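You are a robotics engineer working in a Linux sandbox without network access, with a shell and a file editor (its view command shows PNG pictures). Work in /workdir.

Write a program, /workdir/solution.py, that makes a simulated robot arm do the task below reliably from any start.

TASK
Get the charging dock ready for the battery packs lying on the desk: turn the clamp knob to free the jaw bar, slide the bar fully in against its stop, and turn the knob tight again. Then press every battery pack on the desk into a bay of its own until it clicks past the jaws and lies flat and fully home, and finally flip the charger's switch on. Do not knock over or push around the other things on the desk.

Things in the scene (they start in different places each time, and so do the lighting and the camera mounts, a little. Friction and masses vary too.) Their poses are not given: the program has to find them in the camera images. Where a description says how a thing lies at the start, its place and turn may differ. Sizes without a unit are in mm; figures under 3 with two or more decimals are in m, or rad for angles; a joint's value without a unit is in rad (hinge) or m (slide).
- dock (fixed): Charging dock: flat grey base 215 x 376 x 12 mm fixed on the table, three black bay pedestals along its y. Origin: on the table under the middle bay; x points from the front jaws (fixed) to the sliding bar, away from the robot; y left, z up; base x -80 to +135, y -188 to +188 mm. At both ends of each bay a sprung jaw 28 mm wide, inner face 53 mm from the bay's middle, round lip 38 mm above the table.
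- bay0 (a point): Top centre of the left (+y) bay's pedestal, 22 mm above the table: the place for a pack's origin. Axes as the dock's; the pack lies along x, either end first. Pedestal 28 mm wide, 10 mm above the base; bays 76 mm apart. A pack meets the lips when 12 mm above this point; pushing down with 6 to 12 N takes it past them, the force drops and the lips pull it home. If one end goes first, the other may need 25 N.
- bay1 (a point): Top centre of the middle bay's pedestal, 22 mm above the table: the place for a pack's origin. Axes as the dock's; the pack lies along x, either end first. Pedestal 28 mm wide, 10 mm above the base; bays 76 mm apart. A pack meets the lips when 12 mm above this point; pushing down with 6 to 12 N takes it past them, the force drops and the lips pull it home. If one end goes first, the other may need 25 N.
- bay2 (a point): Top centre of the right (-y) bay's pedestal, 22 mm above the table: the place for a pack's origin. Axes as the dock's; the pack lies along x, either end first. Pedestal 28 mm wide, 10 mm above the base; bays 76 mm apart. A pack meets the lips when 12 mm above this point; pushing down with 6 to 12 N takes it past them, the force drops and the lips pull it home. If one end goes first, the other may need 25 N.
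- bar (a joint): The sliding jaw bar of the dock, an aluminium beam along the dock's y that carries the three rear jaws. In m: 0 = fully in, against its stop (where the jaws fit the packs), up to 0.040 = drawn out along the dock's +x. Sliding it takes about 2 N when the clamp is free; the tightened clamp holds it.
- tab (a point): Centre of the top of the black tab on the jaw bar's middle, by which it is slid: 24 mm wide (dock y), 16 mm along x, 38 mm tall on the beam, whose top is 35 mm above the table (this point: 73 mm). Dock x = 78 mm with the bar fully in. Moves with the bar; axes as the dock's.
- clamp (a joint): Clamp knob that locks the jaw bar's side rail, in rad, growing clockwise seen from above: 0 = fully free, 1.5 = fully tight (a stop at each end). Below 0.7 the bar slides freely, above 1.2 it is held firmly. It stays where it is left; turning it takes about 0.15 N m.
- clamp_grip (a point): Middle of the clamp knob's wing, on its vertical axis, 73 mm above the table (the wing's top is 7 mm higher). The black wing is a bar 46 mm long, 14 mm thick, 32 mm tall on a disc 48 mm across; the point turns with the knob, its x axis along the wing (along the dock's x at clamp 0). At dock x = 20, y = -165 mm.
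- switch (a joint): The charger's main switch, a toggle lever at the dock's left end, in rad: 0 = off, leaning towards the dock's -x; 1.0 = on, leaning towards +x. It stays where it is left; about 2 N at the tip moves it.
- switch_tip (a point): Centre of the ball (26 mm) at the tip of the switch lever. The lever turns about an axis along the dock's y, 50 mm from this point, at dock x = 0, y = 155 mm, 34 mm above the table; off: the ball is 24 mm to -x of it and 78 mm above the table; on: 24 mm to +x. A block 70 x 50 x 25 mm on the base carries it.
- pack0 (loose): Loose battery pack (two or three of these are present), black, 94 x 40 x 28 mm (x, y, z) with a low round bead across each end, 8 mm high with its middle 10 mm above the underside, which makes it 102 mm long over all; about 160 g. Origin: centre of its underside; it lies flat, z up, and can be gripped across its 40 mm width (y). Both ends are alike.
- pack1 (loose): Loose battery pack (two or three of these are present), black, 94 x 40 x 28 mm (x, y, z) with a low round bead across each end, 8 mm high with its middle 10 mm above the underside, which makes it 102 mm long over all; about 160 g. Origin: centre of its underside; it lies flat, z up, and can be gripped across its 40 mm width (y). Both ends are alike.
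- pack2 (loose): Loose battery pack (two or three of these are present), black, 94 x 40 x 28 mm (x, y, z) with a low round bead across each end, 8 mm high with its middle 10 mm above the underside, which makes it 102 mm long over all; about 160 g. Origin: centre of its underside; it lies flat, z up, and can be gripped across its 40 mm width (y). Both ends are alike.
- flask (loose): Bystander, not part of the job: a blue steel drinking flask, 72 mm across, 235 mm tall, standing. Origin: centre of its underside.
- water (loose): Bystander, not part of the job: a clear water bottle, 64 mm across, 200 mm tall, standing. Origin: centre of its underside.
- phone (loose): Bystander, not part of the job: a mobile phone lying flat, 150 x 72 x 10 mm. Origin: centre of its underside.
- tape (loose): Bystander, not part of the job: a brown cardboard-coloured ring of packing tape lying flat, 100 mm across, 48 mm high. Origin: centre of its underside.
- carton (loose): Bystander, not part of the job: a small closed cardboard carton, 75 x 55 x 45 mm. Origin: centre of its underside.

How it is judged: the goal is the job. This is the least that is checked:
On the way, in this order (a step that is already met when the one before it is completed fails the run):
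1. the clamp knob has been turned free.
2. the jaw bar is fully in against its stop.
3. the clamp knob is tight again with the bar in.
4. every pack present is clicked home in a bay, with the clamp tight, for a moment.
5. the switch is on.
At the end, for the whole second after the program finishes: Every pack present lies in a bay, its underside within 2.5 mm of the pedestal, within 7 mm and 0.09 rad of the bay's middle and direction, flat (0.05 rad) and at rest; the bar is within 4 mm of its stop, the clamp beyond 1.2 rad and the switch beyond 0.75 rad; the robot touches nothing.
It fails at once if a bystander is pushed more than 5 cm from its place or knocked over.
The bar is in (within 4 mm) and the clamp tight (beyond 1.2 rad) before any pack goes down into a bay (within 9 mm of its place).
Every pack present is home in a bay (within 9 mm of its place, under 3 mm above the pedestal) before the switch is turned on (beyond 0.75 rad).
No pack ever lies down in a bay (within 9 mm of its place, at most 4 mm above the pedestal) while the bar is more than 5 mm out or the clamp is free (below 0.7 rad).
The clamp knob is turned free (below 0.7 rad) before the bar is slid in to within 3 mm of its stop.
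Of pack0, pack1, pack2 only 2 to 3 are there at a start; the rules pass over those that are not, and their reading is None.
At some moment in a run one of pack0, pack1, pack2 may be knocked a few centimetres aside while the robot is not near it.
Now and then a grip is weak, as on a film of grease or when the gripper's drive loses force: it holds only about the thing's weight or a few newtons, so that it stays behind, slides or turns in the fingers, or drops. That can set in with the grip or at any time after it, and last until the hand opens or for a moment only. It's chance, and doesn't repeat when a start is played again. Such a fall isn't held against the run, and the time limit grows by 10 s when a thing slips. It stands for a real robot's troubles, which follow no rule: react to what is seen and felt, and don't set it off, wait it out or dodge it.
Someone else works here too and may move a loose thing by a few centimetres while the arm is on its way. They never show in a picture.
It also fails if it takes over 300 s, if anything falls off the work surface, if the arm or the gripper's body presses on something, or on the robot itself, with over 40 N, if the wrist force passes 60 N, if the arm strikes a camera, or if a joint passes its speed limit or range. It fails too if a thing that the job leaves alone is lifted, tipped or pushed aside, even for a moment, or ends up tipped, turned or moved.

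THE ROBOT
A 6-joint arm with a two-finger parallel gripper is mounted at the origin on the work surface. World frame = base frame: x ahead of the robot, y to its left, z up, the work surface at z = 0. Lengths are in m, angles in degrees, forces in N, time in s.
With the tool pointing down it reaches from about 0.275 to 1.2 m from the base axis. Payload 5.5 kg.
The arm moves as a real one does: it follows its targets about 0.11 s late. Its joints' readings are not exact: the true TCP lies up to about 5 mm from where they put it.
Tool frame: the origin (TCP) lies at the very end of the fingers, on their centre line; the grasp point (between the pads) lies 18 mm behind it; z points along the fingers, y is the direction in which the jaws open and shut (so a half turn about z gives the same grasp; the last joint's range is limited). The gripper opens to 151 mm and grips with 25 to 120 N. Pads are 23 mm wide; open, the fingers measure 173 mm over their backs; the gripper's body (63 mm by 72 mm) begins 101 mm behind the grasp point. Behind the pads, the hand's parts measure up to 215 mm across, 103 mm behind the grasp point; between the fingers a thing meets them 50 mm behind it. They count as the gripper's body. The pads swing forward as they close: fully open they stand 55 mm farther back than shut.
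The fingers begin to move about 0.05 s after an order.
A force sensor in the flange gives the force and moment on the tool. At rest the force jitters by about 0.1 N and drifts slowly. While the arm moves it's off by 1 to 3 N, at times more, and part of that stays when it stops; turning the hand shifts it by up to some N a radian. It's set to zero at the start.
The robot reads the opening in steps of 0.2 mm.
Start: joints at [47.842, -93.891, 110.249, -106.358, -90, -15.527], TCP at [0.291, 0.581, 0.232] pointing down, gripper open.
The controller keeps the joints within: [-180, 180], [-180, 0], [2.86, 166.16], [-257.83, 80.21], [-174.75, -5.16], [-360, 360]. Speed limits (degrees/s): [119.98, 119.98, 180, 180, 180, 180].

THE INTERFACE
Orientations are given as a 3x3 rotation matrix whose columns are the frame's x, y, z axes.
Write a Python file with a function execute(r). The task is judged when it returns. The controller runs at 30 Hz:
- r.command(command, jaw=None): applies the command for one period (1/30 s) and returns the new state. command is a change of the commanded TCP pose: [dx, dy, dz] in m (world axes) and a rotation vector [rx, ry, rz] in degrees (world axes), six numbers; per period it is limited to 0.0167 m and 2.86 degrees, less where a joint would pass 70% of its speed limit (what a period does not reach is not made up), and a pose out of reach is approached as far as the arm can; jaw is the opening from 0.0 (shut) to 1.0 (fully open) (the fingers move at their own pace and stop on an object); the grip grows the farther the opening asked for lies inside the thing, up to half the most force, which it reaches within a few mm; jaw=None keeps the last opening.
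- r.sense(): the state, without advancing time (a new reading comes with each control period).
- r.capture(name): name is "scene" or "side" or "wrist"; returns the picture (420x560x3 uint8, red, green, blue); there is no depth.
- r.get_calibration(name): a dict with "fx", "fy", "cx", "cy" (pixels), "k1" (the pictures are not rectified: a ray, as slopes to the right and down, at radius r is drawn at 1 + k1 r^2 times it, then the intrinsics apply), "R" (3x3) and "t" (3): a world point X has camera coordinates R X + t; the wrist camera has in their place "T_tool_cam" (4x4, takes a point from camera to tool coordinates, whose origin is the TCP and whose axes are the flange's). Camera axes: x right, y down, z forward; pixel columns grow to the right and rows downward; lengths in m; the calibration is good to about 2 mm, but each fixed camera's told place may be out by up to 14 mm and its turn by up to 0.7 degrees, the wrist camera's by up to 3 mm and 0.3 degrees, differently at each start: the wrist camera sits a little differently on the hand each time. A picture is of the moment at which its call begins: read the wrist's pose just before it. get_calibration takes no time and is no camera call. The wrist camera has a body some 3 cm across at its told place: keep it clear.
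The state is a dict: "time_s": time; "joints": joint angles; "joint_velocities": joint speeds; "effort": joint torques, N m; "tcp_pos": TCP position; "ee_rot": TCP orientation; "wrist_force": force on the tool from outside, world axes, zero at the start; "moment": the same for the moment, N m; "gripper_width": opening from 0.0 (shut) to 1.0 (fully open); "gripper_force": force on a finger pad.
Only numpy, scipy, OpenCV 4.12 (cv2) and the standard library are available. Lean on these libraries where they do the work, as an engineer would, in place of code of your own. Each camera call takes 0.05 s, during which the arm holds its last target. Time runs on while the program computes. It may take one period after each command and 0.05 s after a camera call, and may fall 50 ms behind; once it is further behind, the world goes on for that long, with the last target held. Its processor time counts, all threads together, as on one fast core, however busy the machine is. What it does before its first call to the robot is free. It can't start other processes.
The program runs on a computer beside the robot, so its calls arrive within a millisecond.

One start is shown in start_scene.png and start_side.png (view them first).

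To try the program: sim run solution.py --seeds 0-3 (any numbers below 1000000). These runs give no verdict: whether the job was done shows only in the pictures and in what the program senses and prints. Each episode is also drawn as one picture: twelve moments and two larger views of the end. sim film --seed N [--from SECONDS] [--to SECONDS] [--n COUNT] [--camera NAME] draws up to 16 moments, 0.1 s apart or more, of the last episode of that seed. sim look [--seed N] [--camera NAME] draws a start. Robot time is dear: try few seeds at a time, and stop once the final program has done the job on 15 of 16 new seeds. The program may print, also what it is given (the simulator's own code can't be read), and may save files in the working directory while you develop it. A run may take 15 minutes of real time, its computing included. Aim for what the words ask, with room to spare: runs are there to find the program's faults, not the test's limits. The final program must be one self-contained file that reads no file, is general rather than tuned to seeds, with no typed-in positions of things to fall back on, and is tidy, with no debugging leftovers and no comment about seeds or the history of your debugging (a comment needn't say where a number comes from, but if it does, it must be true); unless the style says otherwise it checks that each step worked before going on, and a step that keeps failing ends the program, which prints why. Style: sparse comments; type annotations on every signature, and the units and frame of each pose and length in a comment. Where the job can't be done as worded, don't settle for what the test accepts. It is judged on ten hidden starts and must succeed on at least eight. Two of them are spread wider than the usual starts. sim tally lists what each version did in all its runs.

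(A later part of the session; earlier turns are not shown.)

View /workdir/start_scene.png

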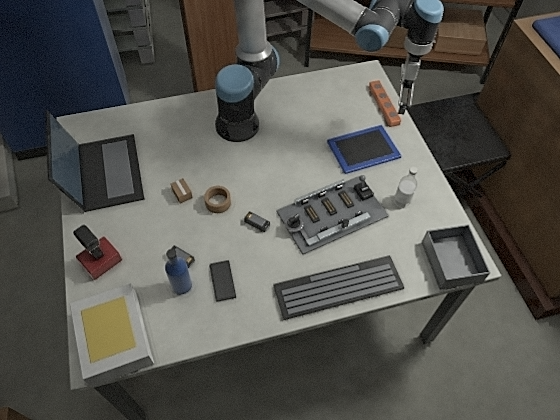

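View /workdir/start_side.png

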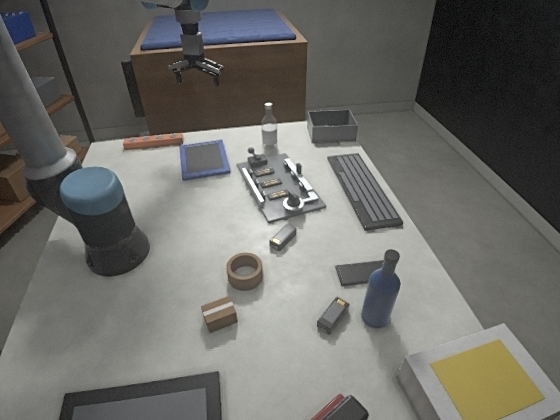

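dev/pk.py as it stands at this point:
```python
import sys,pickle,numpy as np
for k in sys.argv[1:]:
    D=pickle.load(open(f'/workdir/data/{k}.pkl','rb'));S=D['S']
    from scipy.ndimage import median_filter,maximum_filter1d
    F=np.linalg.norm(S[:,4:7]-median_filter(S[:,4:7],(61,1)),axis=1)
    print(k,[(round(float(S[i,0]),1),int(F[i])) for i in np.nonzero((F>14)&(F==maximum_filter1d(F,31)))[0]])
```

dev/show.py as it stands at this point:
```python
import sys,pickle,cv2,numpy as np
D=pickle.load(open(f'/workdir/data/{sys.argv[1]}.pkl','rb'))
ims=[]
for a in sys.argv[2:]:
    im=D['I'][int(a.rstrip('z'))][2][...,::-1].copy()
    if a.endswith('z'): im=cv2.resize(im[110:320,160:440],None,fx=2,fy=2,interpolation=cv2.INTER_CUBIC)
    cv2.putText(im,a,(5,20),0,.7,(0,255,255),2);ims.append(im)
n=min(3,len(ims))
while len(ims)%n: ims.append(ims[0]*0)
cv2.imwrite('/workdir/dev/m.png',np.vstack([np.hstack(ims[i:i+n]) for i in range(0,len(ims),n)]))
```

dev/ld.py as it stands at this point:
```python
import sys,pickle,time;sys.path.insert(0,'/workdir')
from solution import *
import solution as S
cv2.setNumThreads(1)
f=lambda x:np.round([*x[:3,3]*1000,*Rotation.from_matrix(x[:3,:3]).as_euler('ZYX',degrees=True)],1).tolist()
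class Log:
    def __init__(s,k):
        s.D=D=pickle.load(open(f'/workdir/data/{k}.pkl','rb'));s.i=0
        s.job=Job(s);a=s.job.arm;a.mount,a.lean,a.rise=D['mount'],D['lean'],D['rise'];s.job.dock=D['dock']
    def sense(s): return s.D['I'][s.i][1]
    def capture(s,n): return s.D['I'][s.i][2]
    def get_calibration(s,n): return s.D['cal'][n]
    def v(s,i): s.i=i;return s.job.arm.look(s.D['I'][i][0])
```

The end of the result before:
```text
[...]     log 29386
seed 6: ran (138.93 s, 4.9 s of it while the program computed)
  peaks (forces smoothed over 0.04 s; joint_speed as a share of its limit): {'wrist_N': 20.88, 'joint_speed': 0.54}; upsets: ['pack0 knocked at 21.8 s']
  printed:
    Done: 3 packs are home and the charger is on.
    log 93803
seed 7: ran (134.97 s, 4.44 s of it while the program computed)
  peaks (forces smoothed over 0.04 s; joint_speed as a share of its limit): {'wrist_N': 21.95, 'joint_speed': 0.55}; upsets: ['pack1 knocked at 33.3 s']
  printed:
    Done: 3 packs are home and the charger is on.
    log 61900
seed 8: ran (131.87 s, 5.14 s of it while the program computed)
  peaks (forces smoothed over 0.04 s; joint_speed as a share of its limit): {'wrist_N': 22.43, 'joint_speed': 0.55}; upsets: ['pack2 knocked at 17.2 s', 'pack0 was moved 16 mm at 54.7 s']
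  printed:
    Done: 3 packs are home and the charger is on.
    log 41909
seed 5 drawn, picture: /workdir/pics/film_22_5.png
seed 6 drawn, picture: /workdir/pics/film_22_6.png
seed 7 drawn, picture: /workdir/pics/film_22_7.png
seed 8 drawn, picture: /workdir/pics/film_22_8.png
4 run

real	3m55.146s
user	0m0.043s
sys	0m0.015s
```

```bash
cd /workdir; python3 dev/pk.py 29386 93803 61900 41909; for k in 29386 93803 61900 41909; do echo == $k; grep -e clamp_a -e measure -e plan_ -e ' fit .*0\.[0-7][0-9]*\] cpu' data/$k.txt | cut -c1-150; grep find_packs data/$k.txt | tail -1; grep 'feel \[' data/$k.txt | cut -c1-45 | tr '\n' ' '; echo; done
```

View /workdir/pics/film_22_7.png

```text
29386 [(6.9, 17), (18.2, 15), (21.7, 20), (35.8, 17), (43.1, 15), (60.9, 16), (68.5, 20), (73.7, 25), (93.8, 18), (99.0, 24), (119.7, 20), (124.9, 22)]
93803 [(7.4, 21), (20.7, 20), (34.8, 16), (65.6, 22), (70.8, 23), (92.0, 22), (97.2, 23), (110.8, 17), (117.8, 23), (123.0, 23)]
61900 [(7.5, 18), (20.8, 19), (35.0, 17), (65.8, 19), (71.0, 24), (89.7, 20), (94.8, 24), (106.4, 16), (114.2, 20), (119.4, 23)]
41909 [(7.6, 18), (21.0, 14), (35.0, 19), (57.8, 15), (64.4, 19), (69.7, 24), (80.3, 14), (87.2, 19), (92.4, 25), (111.1, 20), (116.2, 24)]
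== 29386
  13.0 #6 measure_dock [[536.4, 216.6, 0.0, -4.8, 0.0, 0.0], [-1.4, 3.3, -1.8, -0.6, 0.1, 0.1], [0.0067, 0.0032], -0.807, [2.6137, -2.4772, 0.0]] cpu2
  16.2 #7 clamp_angle 1.308 cpu0.0
  22.7 #8 fit [[539.7, 50.0, 80.0, -9.1, 0.0, 0.0], 0.772] cpu0.0
  22.7 #8 clamp_angle 0.076 cpu0.0
  30.0 #9 fit [[539.9, 49.8, 80.0, -9.3, 0.0, 0.0], 0.791] cpu0.0
  30.0 #9 clamp_angle 0.079 cpu0.0
  36.9 #10 clamp_angle 1.513 cpu0.0
  54.9 #16 plan_grasp ('G', [0.0, 0.0, 7.5, 0.0, 0.0, 180.0], 0.056, 0.016) cpu0.0
  61.3 #19 plan_carry [[0.521, -0.0051], 0.113] cpu0.0
  64.2 #20 fit [[-0.0, 0.6, 7.5, 0.1, 0.0, 180.0], 0.725] cpu0.1
  65.4 #21 fit [[0.0, 0.6, 7.5, 0.2, 0.0, 180.0], 0.728] cpu0.0
  78.4 #25 plan_grasp ('G', [0.0, 0.0, 7.5, 0.0, 0.0, 180.0], 0.056, 0.016) cpu0.0
  85.5 #28 plan_carry [[0.6878, 0.054], 0.106] cpu0.0
  89.6 #29 fit [[0.0, 0.5, 7.5, -0.2, 0.0, 180.0], 0.751] cpu0.0
  90.7 #30 fit [[0.1, 0.5, 7.5, -0.3, 0.0, 180.0], 0.764] cpu0.0
 104.7 #34 plan_grasp ('G', [0.0, 0.0, 7.5, 0.0, 0.0, 180.0], 0.056, 0.016) cpu0.0
 111.4 #37 plan_carry [[0.3885, 0.0852], 0.083] cpu0.0
 115.8 #38 fit [[-0.1, 0.6, 7.5, 0.2, 0.0, 180.0], 0.771] cpu0.0
 116.5 #39 fit [[-0.1, 0.6, 7.5, 0.2, 0.0, 180.0], 0.775] cpu0.0
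 129.7 #43 find_packs [[535.3, 215.1, 21.8, -4.1, 0.6, -1.7], [530.2, 139.5, 21.7, -4.8, 1.8, -1.7], [541.4, 291.0, 21.5, -4.0, 0.3, -1.9]] cpu1.9
   7.1 #3 feel [0.0, 0.0, 22.8, 0.0, -0.0, -1   28.2 #8 feel [98.4, 0.1, 52.2, -0.0, -0.1,    43.2 #10 feel [98.4, -0.0, 52.2, -0.0, -0.1   68.6 #21 feel [-0.5, -76.0, 30.1, 0.0, 0.0,   73.9 #22 feel [0.1, -76.0, 50.0, 0.0, -0.0,   93.9 #30 feel [-0.0, -0.0, 30.0, -0.0, -0.0   99.2 #31 feel [0.1, 0.0, 50.0, 0.0, -0.0, 1  119.8 #39 feel [0.4, 76.0, 30.0, -0.0, -0.0,  125.0 #40 feel [0.1, 76.0, 50.0, 0.0, -0.0,   138.7 #43 feel [1.0, 154.9, 65.6, 0.0, 0.1,  
== 93803
  13.4 #6 measure_dock [[455.6, 82.7, 0.0, -3.0, 0.0, 0.0], [-0.9, -0.0, 1.0, 0.0, -0.0, 0.1], [0.0047, 0.0022], -0.8, [5.2981, -0.3078, 0.0]] cpu1.4
  15.2 #7 clamp_angle 1.373 cpu0.0
  21.7 #8 clamp_angle 0.079 cpu0.0
  29.0 #9 clamp_angle 0.069 cpu0.0
  35.9 #10 clamp_angle 1.447 cpu0.0
  52.0 #16 plan_grasp ('G', [0.0, 0.0, 7.5, 180.0, 0.0, 180.0], 0.056, 0.016) cpu0.0
  58.4 #19 plan_carry [[0.4918, -0.1324], 0.113] cpu0.1
  75.8 #25 plan_grasp ('G', [0.0, 0.0, 7.5, 180.0, 0.0, 180.0], 0.056, 0.016) cpu0.0
  84.3 #28 plan_carry [[0.6009, -0.0655], 0.106] cpu0.1
 104.8 #34 plan_grasp ('G', [0.0, 0.0, 7.5, 180.0, 0.0, 180.0], 0.048, 0.0135) cpu0.0
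 111.2 #37 plan_carry [[0.3514, -0.0871], 0.085] cpu0.0
 127.8 #43 find_packs [[454.0, 82.6, 20.6, -2.8, 1.2, 0.0], [451.3, 7.5, 22.6, 176.9, -0.6, -0.4], [458.0, 159.1, 21.2, 177.2, -0.6, -1.6]] cpu1.8
   7.5 #3 feel [0.0, -0.0, 22.8, 0.0, -0.0, 1   27.2 #8 feel [98.5, -0.0, 52.3, -0.0, -0.1,   42.2 #10 feel [98.5, -0.0, 52.3, -0.0, -0.1   65.8 #21 feel [-0.9, -75.9, 30.2, 0.0, 0.0,   71.0 #22 feel [0.0, -76.1, 50.0, 0.0, -0.0,   92.2 #30 feel [0.5, -0.0, 30.1, -180.0, 0.0   97.3 #31 feel [0.0, -0.0, 50.0, -180.0, 0.0  117.9 #39 feel [-0.7, 76.0, 30.1, 0.0, 0.0,   123.1 #40 feel [0.0, 76.0, 50.0, 0.0, -0.0,   136.6 #43 feel [0.5, 155.0, 65.5, 0.0, 0.1,  
== 61900
  13.6 #6 measure_dock [[574.5, 84.8, 0.0, -6.4, 0.0, 0.0], [1.0, -0.5, -0.5, 0.1, -0.1, 0.1], [0.0038, 0.0034], -0.806, [2.724, 1.7152, 0.0]] cpu1.1
  15.2 #7 clamp_angle 1.426 cpu0.0
  21.8 #8 clamp_angle 0.078 cpu0.0
  29.2 #9 clamp_angle 0.078 cpu0.0
  36.1 #10 fit [[574.8, -80.6, 80.0, -91.1, 0.0, 0.0], 0.77] cpu0.0
  36.1 #10 clamp_angle 1.477 cpu0.0
  51.6 #16 plan_grasp ('G', [0.0, 0.0, 7.5, 180.0, 0.0, 180.0], 0.056, 0.016) cpu0.0
  58.3 #19 plan_carry [[0.5758, -0.263], 0.113] cpu0.1
  76.0 #25 plan_grasp ('G', [0.0, 0.0, 7.5, 180.0, 0.0, 180.0], 0.056, 0.016) cpu0.0
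  82.4 #28 plan_carry [[0.455, 0.0102], 0.085] cpu0.0
  99.7 #34 plan_grasp ('G', [0.0, 0.0, 7.5, 180.0, 0.0, 180.0], 0.056, 0.016) cpu0.0
 106.8 #37 plan_carry [[0.48, -0.0087], 0.085] cpu0.0
 124.2 #43 find_packs [[564.7, 9.3, 20.9, 173.5, -1.0, -0.1], [572.6, 84.3, 20.5, 173.6, -0.6, 1.0], [581.0, 160.6, 20.5, 174.0, -1.0, -0.5]] cpu1.3
   7.6 #3 feel [0.0, -0.0, 22.8, -0.0, -0.0,    27.4 #8 feel [97.9, -0.0, 52.2, -0.0, -0.1,   42.6 #10 feel [97.9, -0.0, 52.2, -0.0, -0.1   66.0 #21 feel [-1.0, -76.0, 30.0, 0.0, 0.0,   71.1 #22 feel [0.1, -76.1, 50.0, 0.0, -0.0,   89.8 #30 feel [-0.8, -0.0, 30.1, 0.0, 0.0,    95.0 #31 feel [0.1, -0.0, 50.0, 0.0, -0.0,   114.4 #39 feel [-0.7, 76.0, 30.1, 0.0, 0.0,   119.5 #40 feel [0.1, 76.0, 50.0, 0.0, -0.0,   132.6 #43 feel [-0.2, 155.0, 65.5, 0.0, 0.1, 
== 41909
  13.6 #6 measure_dock [[552.9, 107.5, 0.0, 6.0, 0.0, 0.0], [0.4, -0.0, -0.9, 0.3, -0.1, 0.1], [0.0063, 0.0047], -0.797, [-6.5636, -1.0154, 0.0]] cpu1
  15.5 #7 clamp_angle 1.336 cpu0.0
  22.0 #8 fit [[589.8, -54.4, 80.0, 0.4, 0.0, 0.0], 0.785] cpu0.0
  22.0 #8 clamp_angle 0.096 cpu0.0
  29.3 #9 fit [[589.5, -54.5, 80.0, 0.5, 0.0, 0.0], 0.775] cpu0.0
  29.3 #9 clamp_angle 0.095 cpu0.0
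  36.1 #10 clamp_angle 1.519 cpu0.0
  52.3 #16 plan_grasp ('G', [0.0, 0.0, 7.5, 180.0, 0.0, 180.0], 0.056, 0.016) cpu0.0
  58.3 #19 plan_carry [[0.4752, 0.047], 0.081] cpu0.0
  74.3 #25 plan_grasp ('G', [0.0, 0.0, 7.5, 180.0, 0.0, 180.0], 0.056, 0.016) cpu0.0
  80.7 #28 plan_carry [[0.4849, 0.0104], 0.085] cpu0.0
  97.8 #34 plan_grasp ('G', [0.0, 0.0, 7.5, 180.0, 0.0, 180.0], 0.056, 0.016) cpu0.0
 103.7 #37 plan_carry [[0.4992, 0.0553], 0.083] cpu0.1
 121.0 #43 find_packs [[552.3, 107.6, 23.4, -174.1, 0.1, 0.1], [544.5, 183.2, 23.0, -173.8, 0.1, -0.4], [560.2, 32.5, 23.8, -174.0, 0.5, -0.2]] cpu1.5
   7.7 #3 feel [0.0, -0.0, 22.8, 0.0, -0.0, 1   27.4 #8 feel [98.7, -0.1, 52.2, -0.0, -0.1,   42.4 #10 feel [98.6, 0.0, 52.1, 0.0, -0.1,    64.6 #21 feel [-0.6, -75.9, 30.2, 0.0, 0.0,   69.8 #22 feel [0.1, -76.1, 50.0, 0.0, -0.0,   87.3 #30 feel [-0.6, 0.1, 30.2, 0.0, 0.0, -   92.5 #31 feel [0.1, -0.1, 50.0, 0.0, -0.0,   111.2 #39 feel [-0.6, 76.1, 30.3, 0.0, 0.0,   116.4 #40 feel [0.1, 76.0, 50.0, 0.0, -0.0,   129.6 #43 feel [-0.8, 155.0, 65.5, 0.0, 0.1,
```

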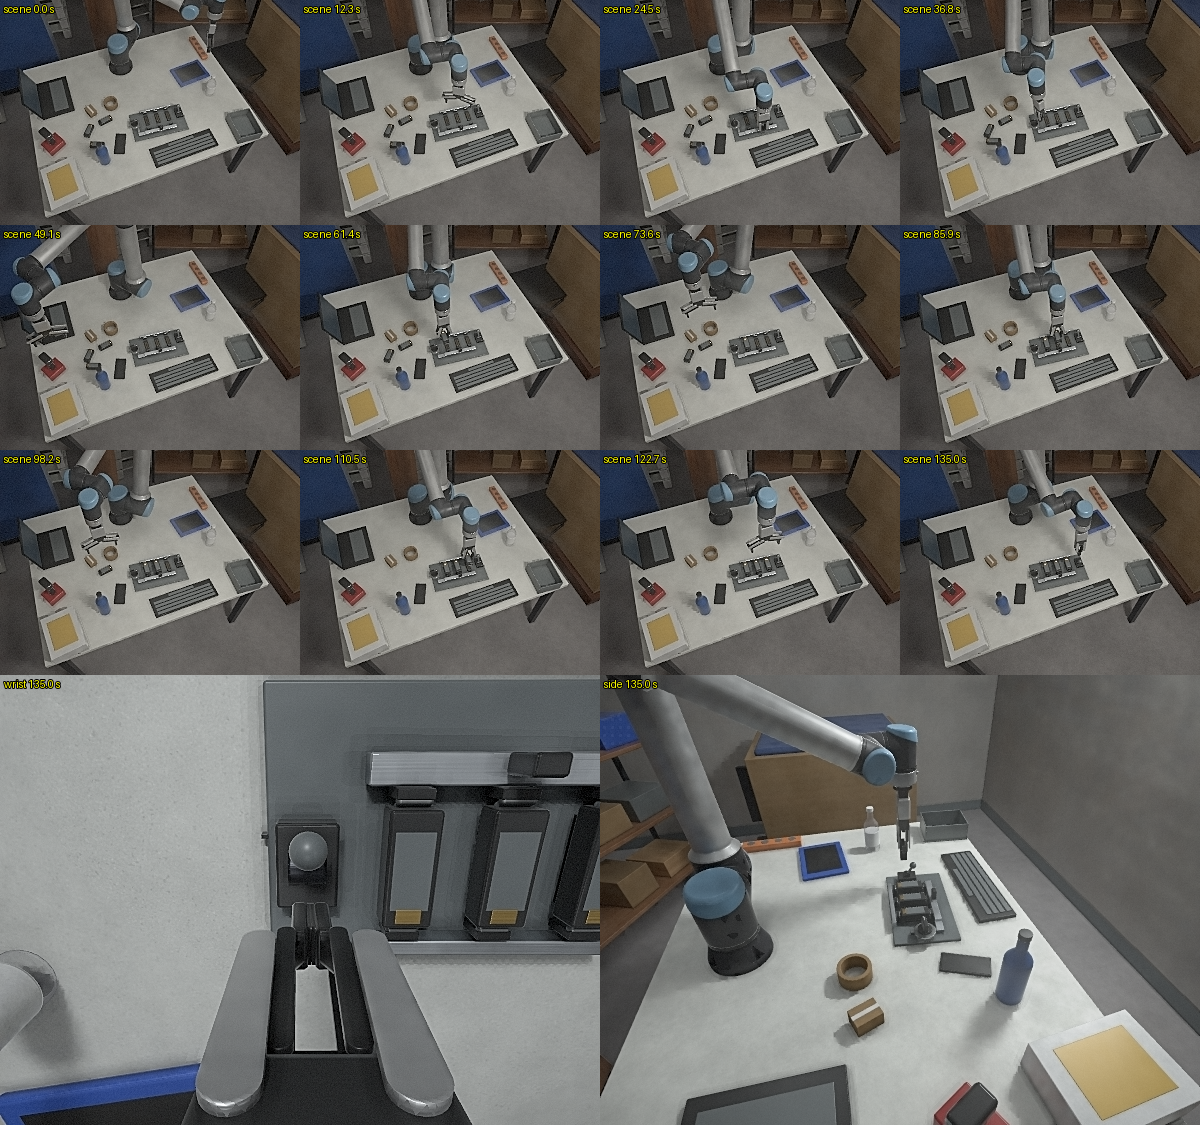

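```bash
cd /workdir; python3 dev/show.py 29386 8z 19z 20z 29z 42 24; cd dev; OPENBLAS_NUM_THREADS=1 python3 - <<'E'
from ld import *
for k,ids in (('29386',(19,20,29,38)),('93148',(19,20,35)),('41909',(19,20))):
  L=Log(k)
  for i in ids:
    v=replace(L.v(i),camera=L.job.arm.mount);o=[]
    for lv,rim,sh in ((.45,.003,.016),(.3,.003,.016),(.35,.0035,.016),(.35,.0035,.025)):
        M=Marking([grown(PACK_TOP,-rim)],.028,[(PACK_LABEL,lv),(PACK_GOLD,1)],.001,sh)
        o.append(round(max(M.fit([v],np.linalg.inv(tool_down(0,0,.0075,t)),PLANAR)[1] for t in (0,np.pi)),2))
    for lab,gx in (((-.031,.030,-.015,.015),.036),((-.031,.031,-.015,.015),.037),((-.0305,.0305,-.015,.015),.0365)):
        M=Marking([grown(PACK_TOP,-.003)],.028,[(lab,.38),((gx-.006,gx+.006,-.01,.01),1)],.001,.016)
        g,s=max((M.fit([v],np.linalg.inv(tool_down(0,0,.0075,t)),PLANAR) for t in (0,np.pi)),key=lambda a:a[1]);o.append((round(s,2),f(g)[0]))
    print(k,i,o)
E
```

View /workdir/dev/m.png

```text
29386 19 [0.92, 0.89, 0.89, 0.91, (0.91, 0.1), (0.9, -0.8), (0.9, -0.1)]
29386 20 [0.73, 0.64, 0.7, 0.64, (0.7, 0.1), (0.73, -0.4), (0.71, -0.4)]
29386 29 [0.75, 0.68, 0.73, 0.67, (0.74, 0.1), (0.76, -0.4), (0.74, -0.5)]
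29386 38 [0.77, 0.69, 0.75, 0.69, (0.76, 0.0), (0.78, -0.4), (0.76, -0.5)]
93148 19 [0.8, 0.73, 0.8, 0.75, (0.79, 0.0), (0.78, -0.3), (0.78, -0.2)]
93148 20 [0.79, 0.7, 0.73, 0.75, (0.77, 0.2), (0.76, 0.1), (0.76, 0.0)]
93148 35 [0.78, 0.68, 0.72, 0.73, (0.74, 0.0), (0.76, 0.3), (0.75, 0.4)]
41909 19 [0.94, 0.92, 0.94, 0.94, (0.95, 0.6), (0.94, 1.3), (0.95, 1.1)]
41909 20 [0.86, 0.82, 0.85, 0.84, (0.87, 0.5), (0.91, 1.2), (0.87, 0.7)]
```

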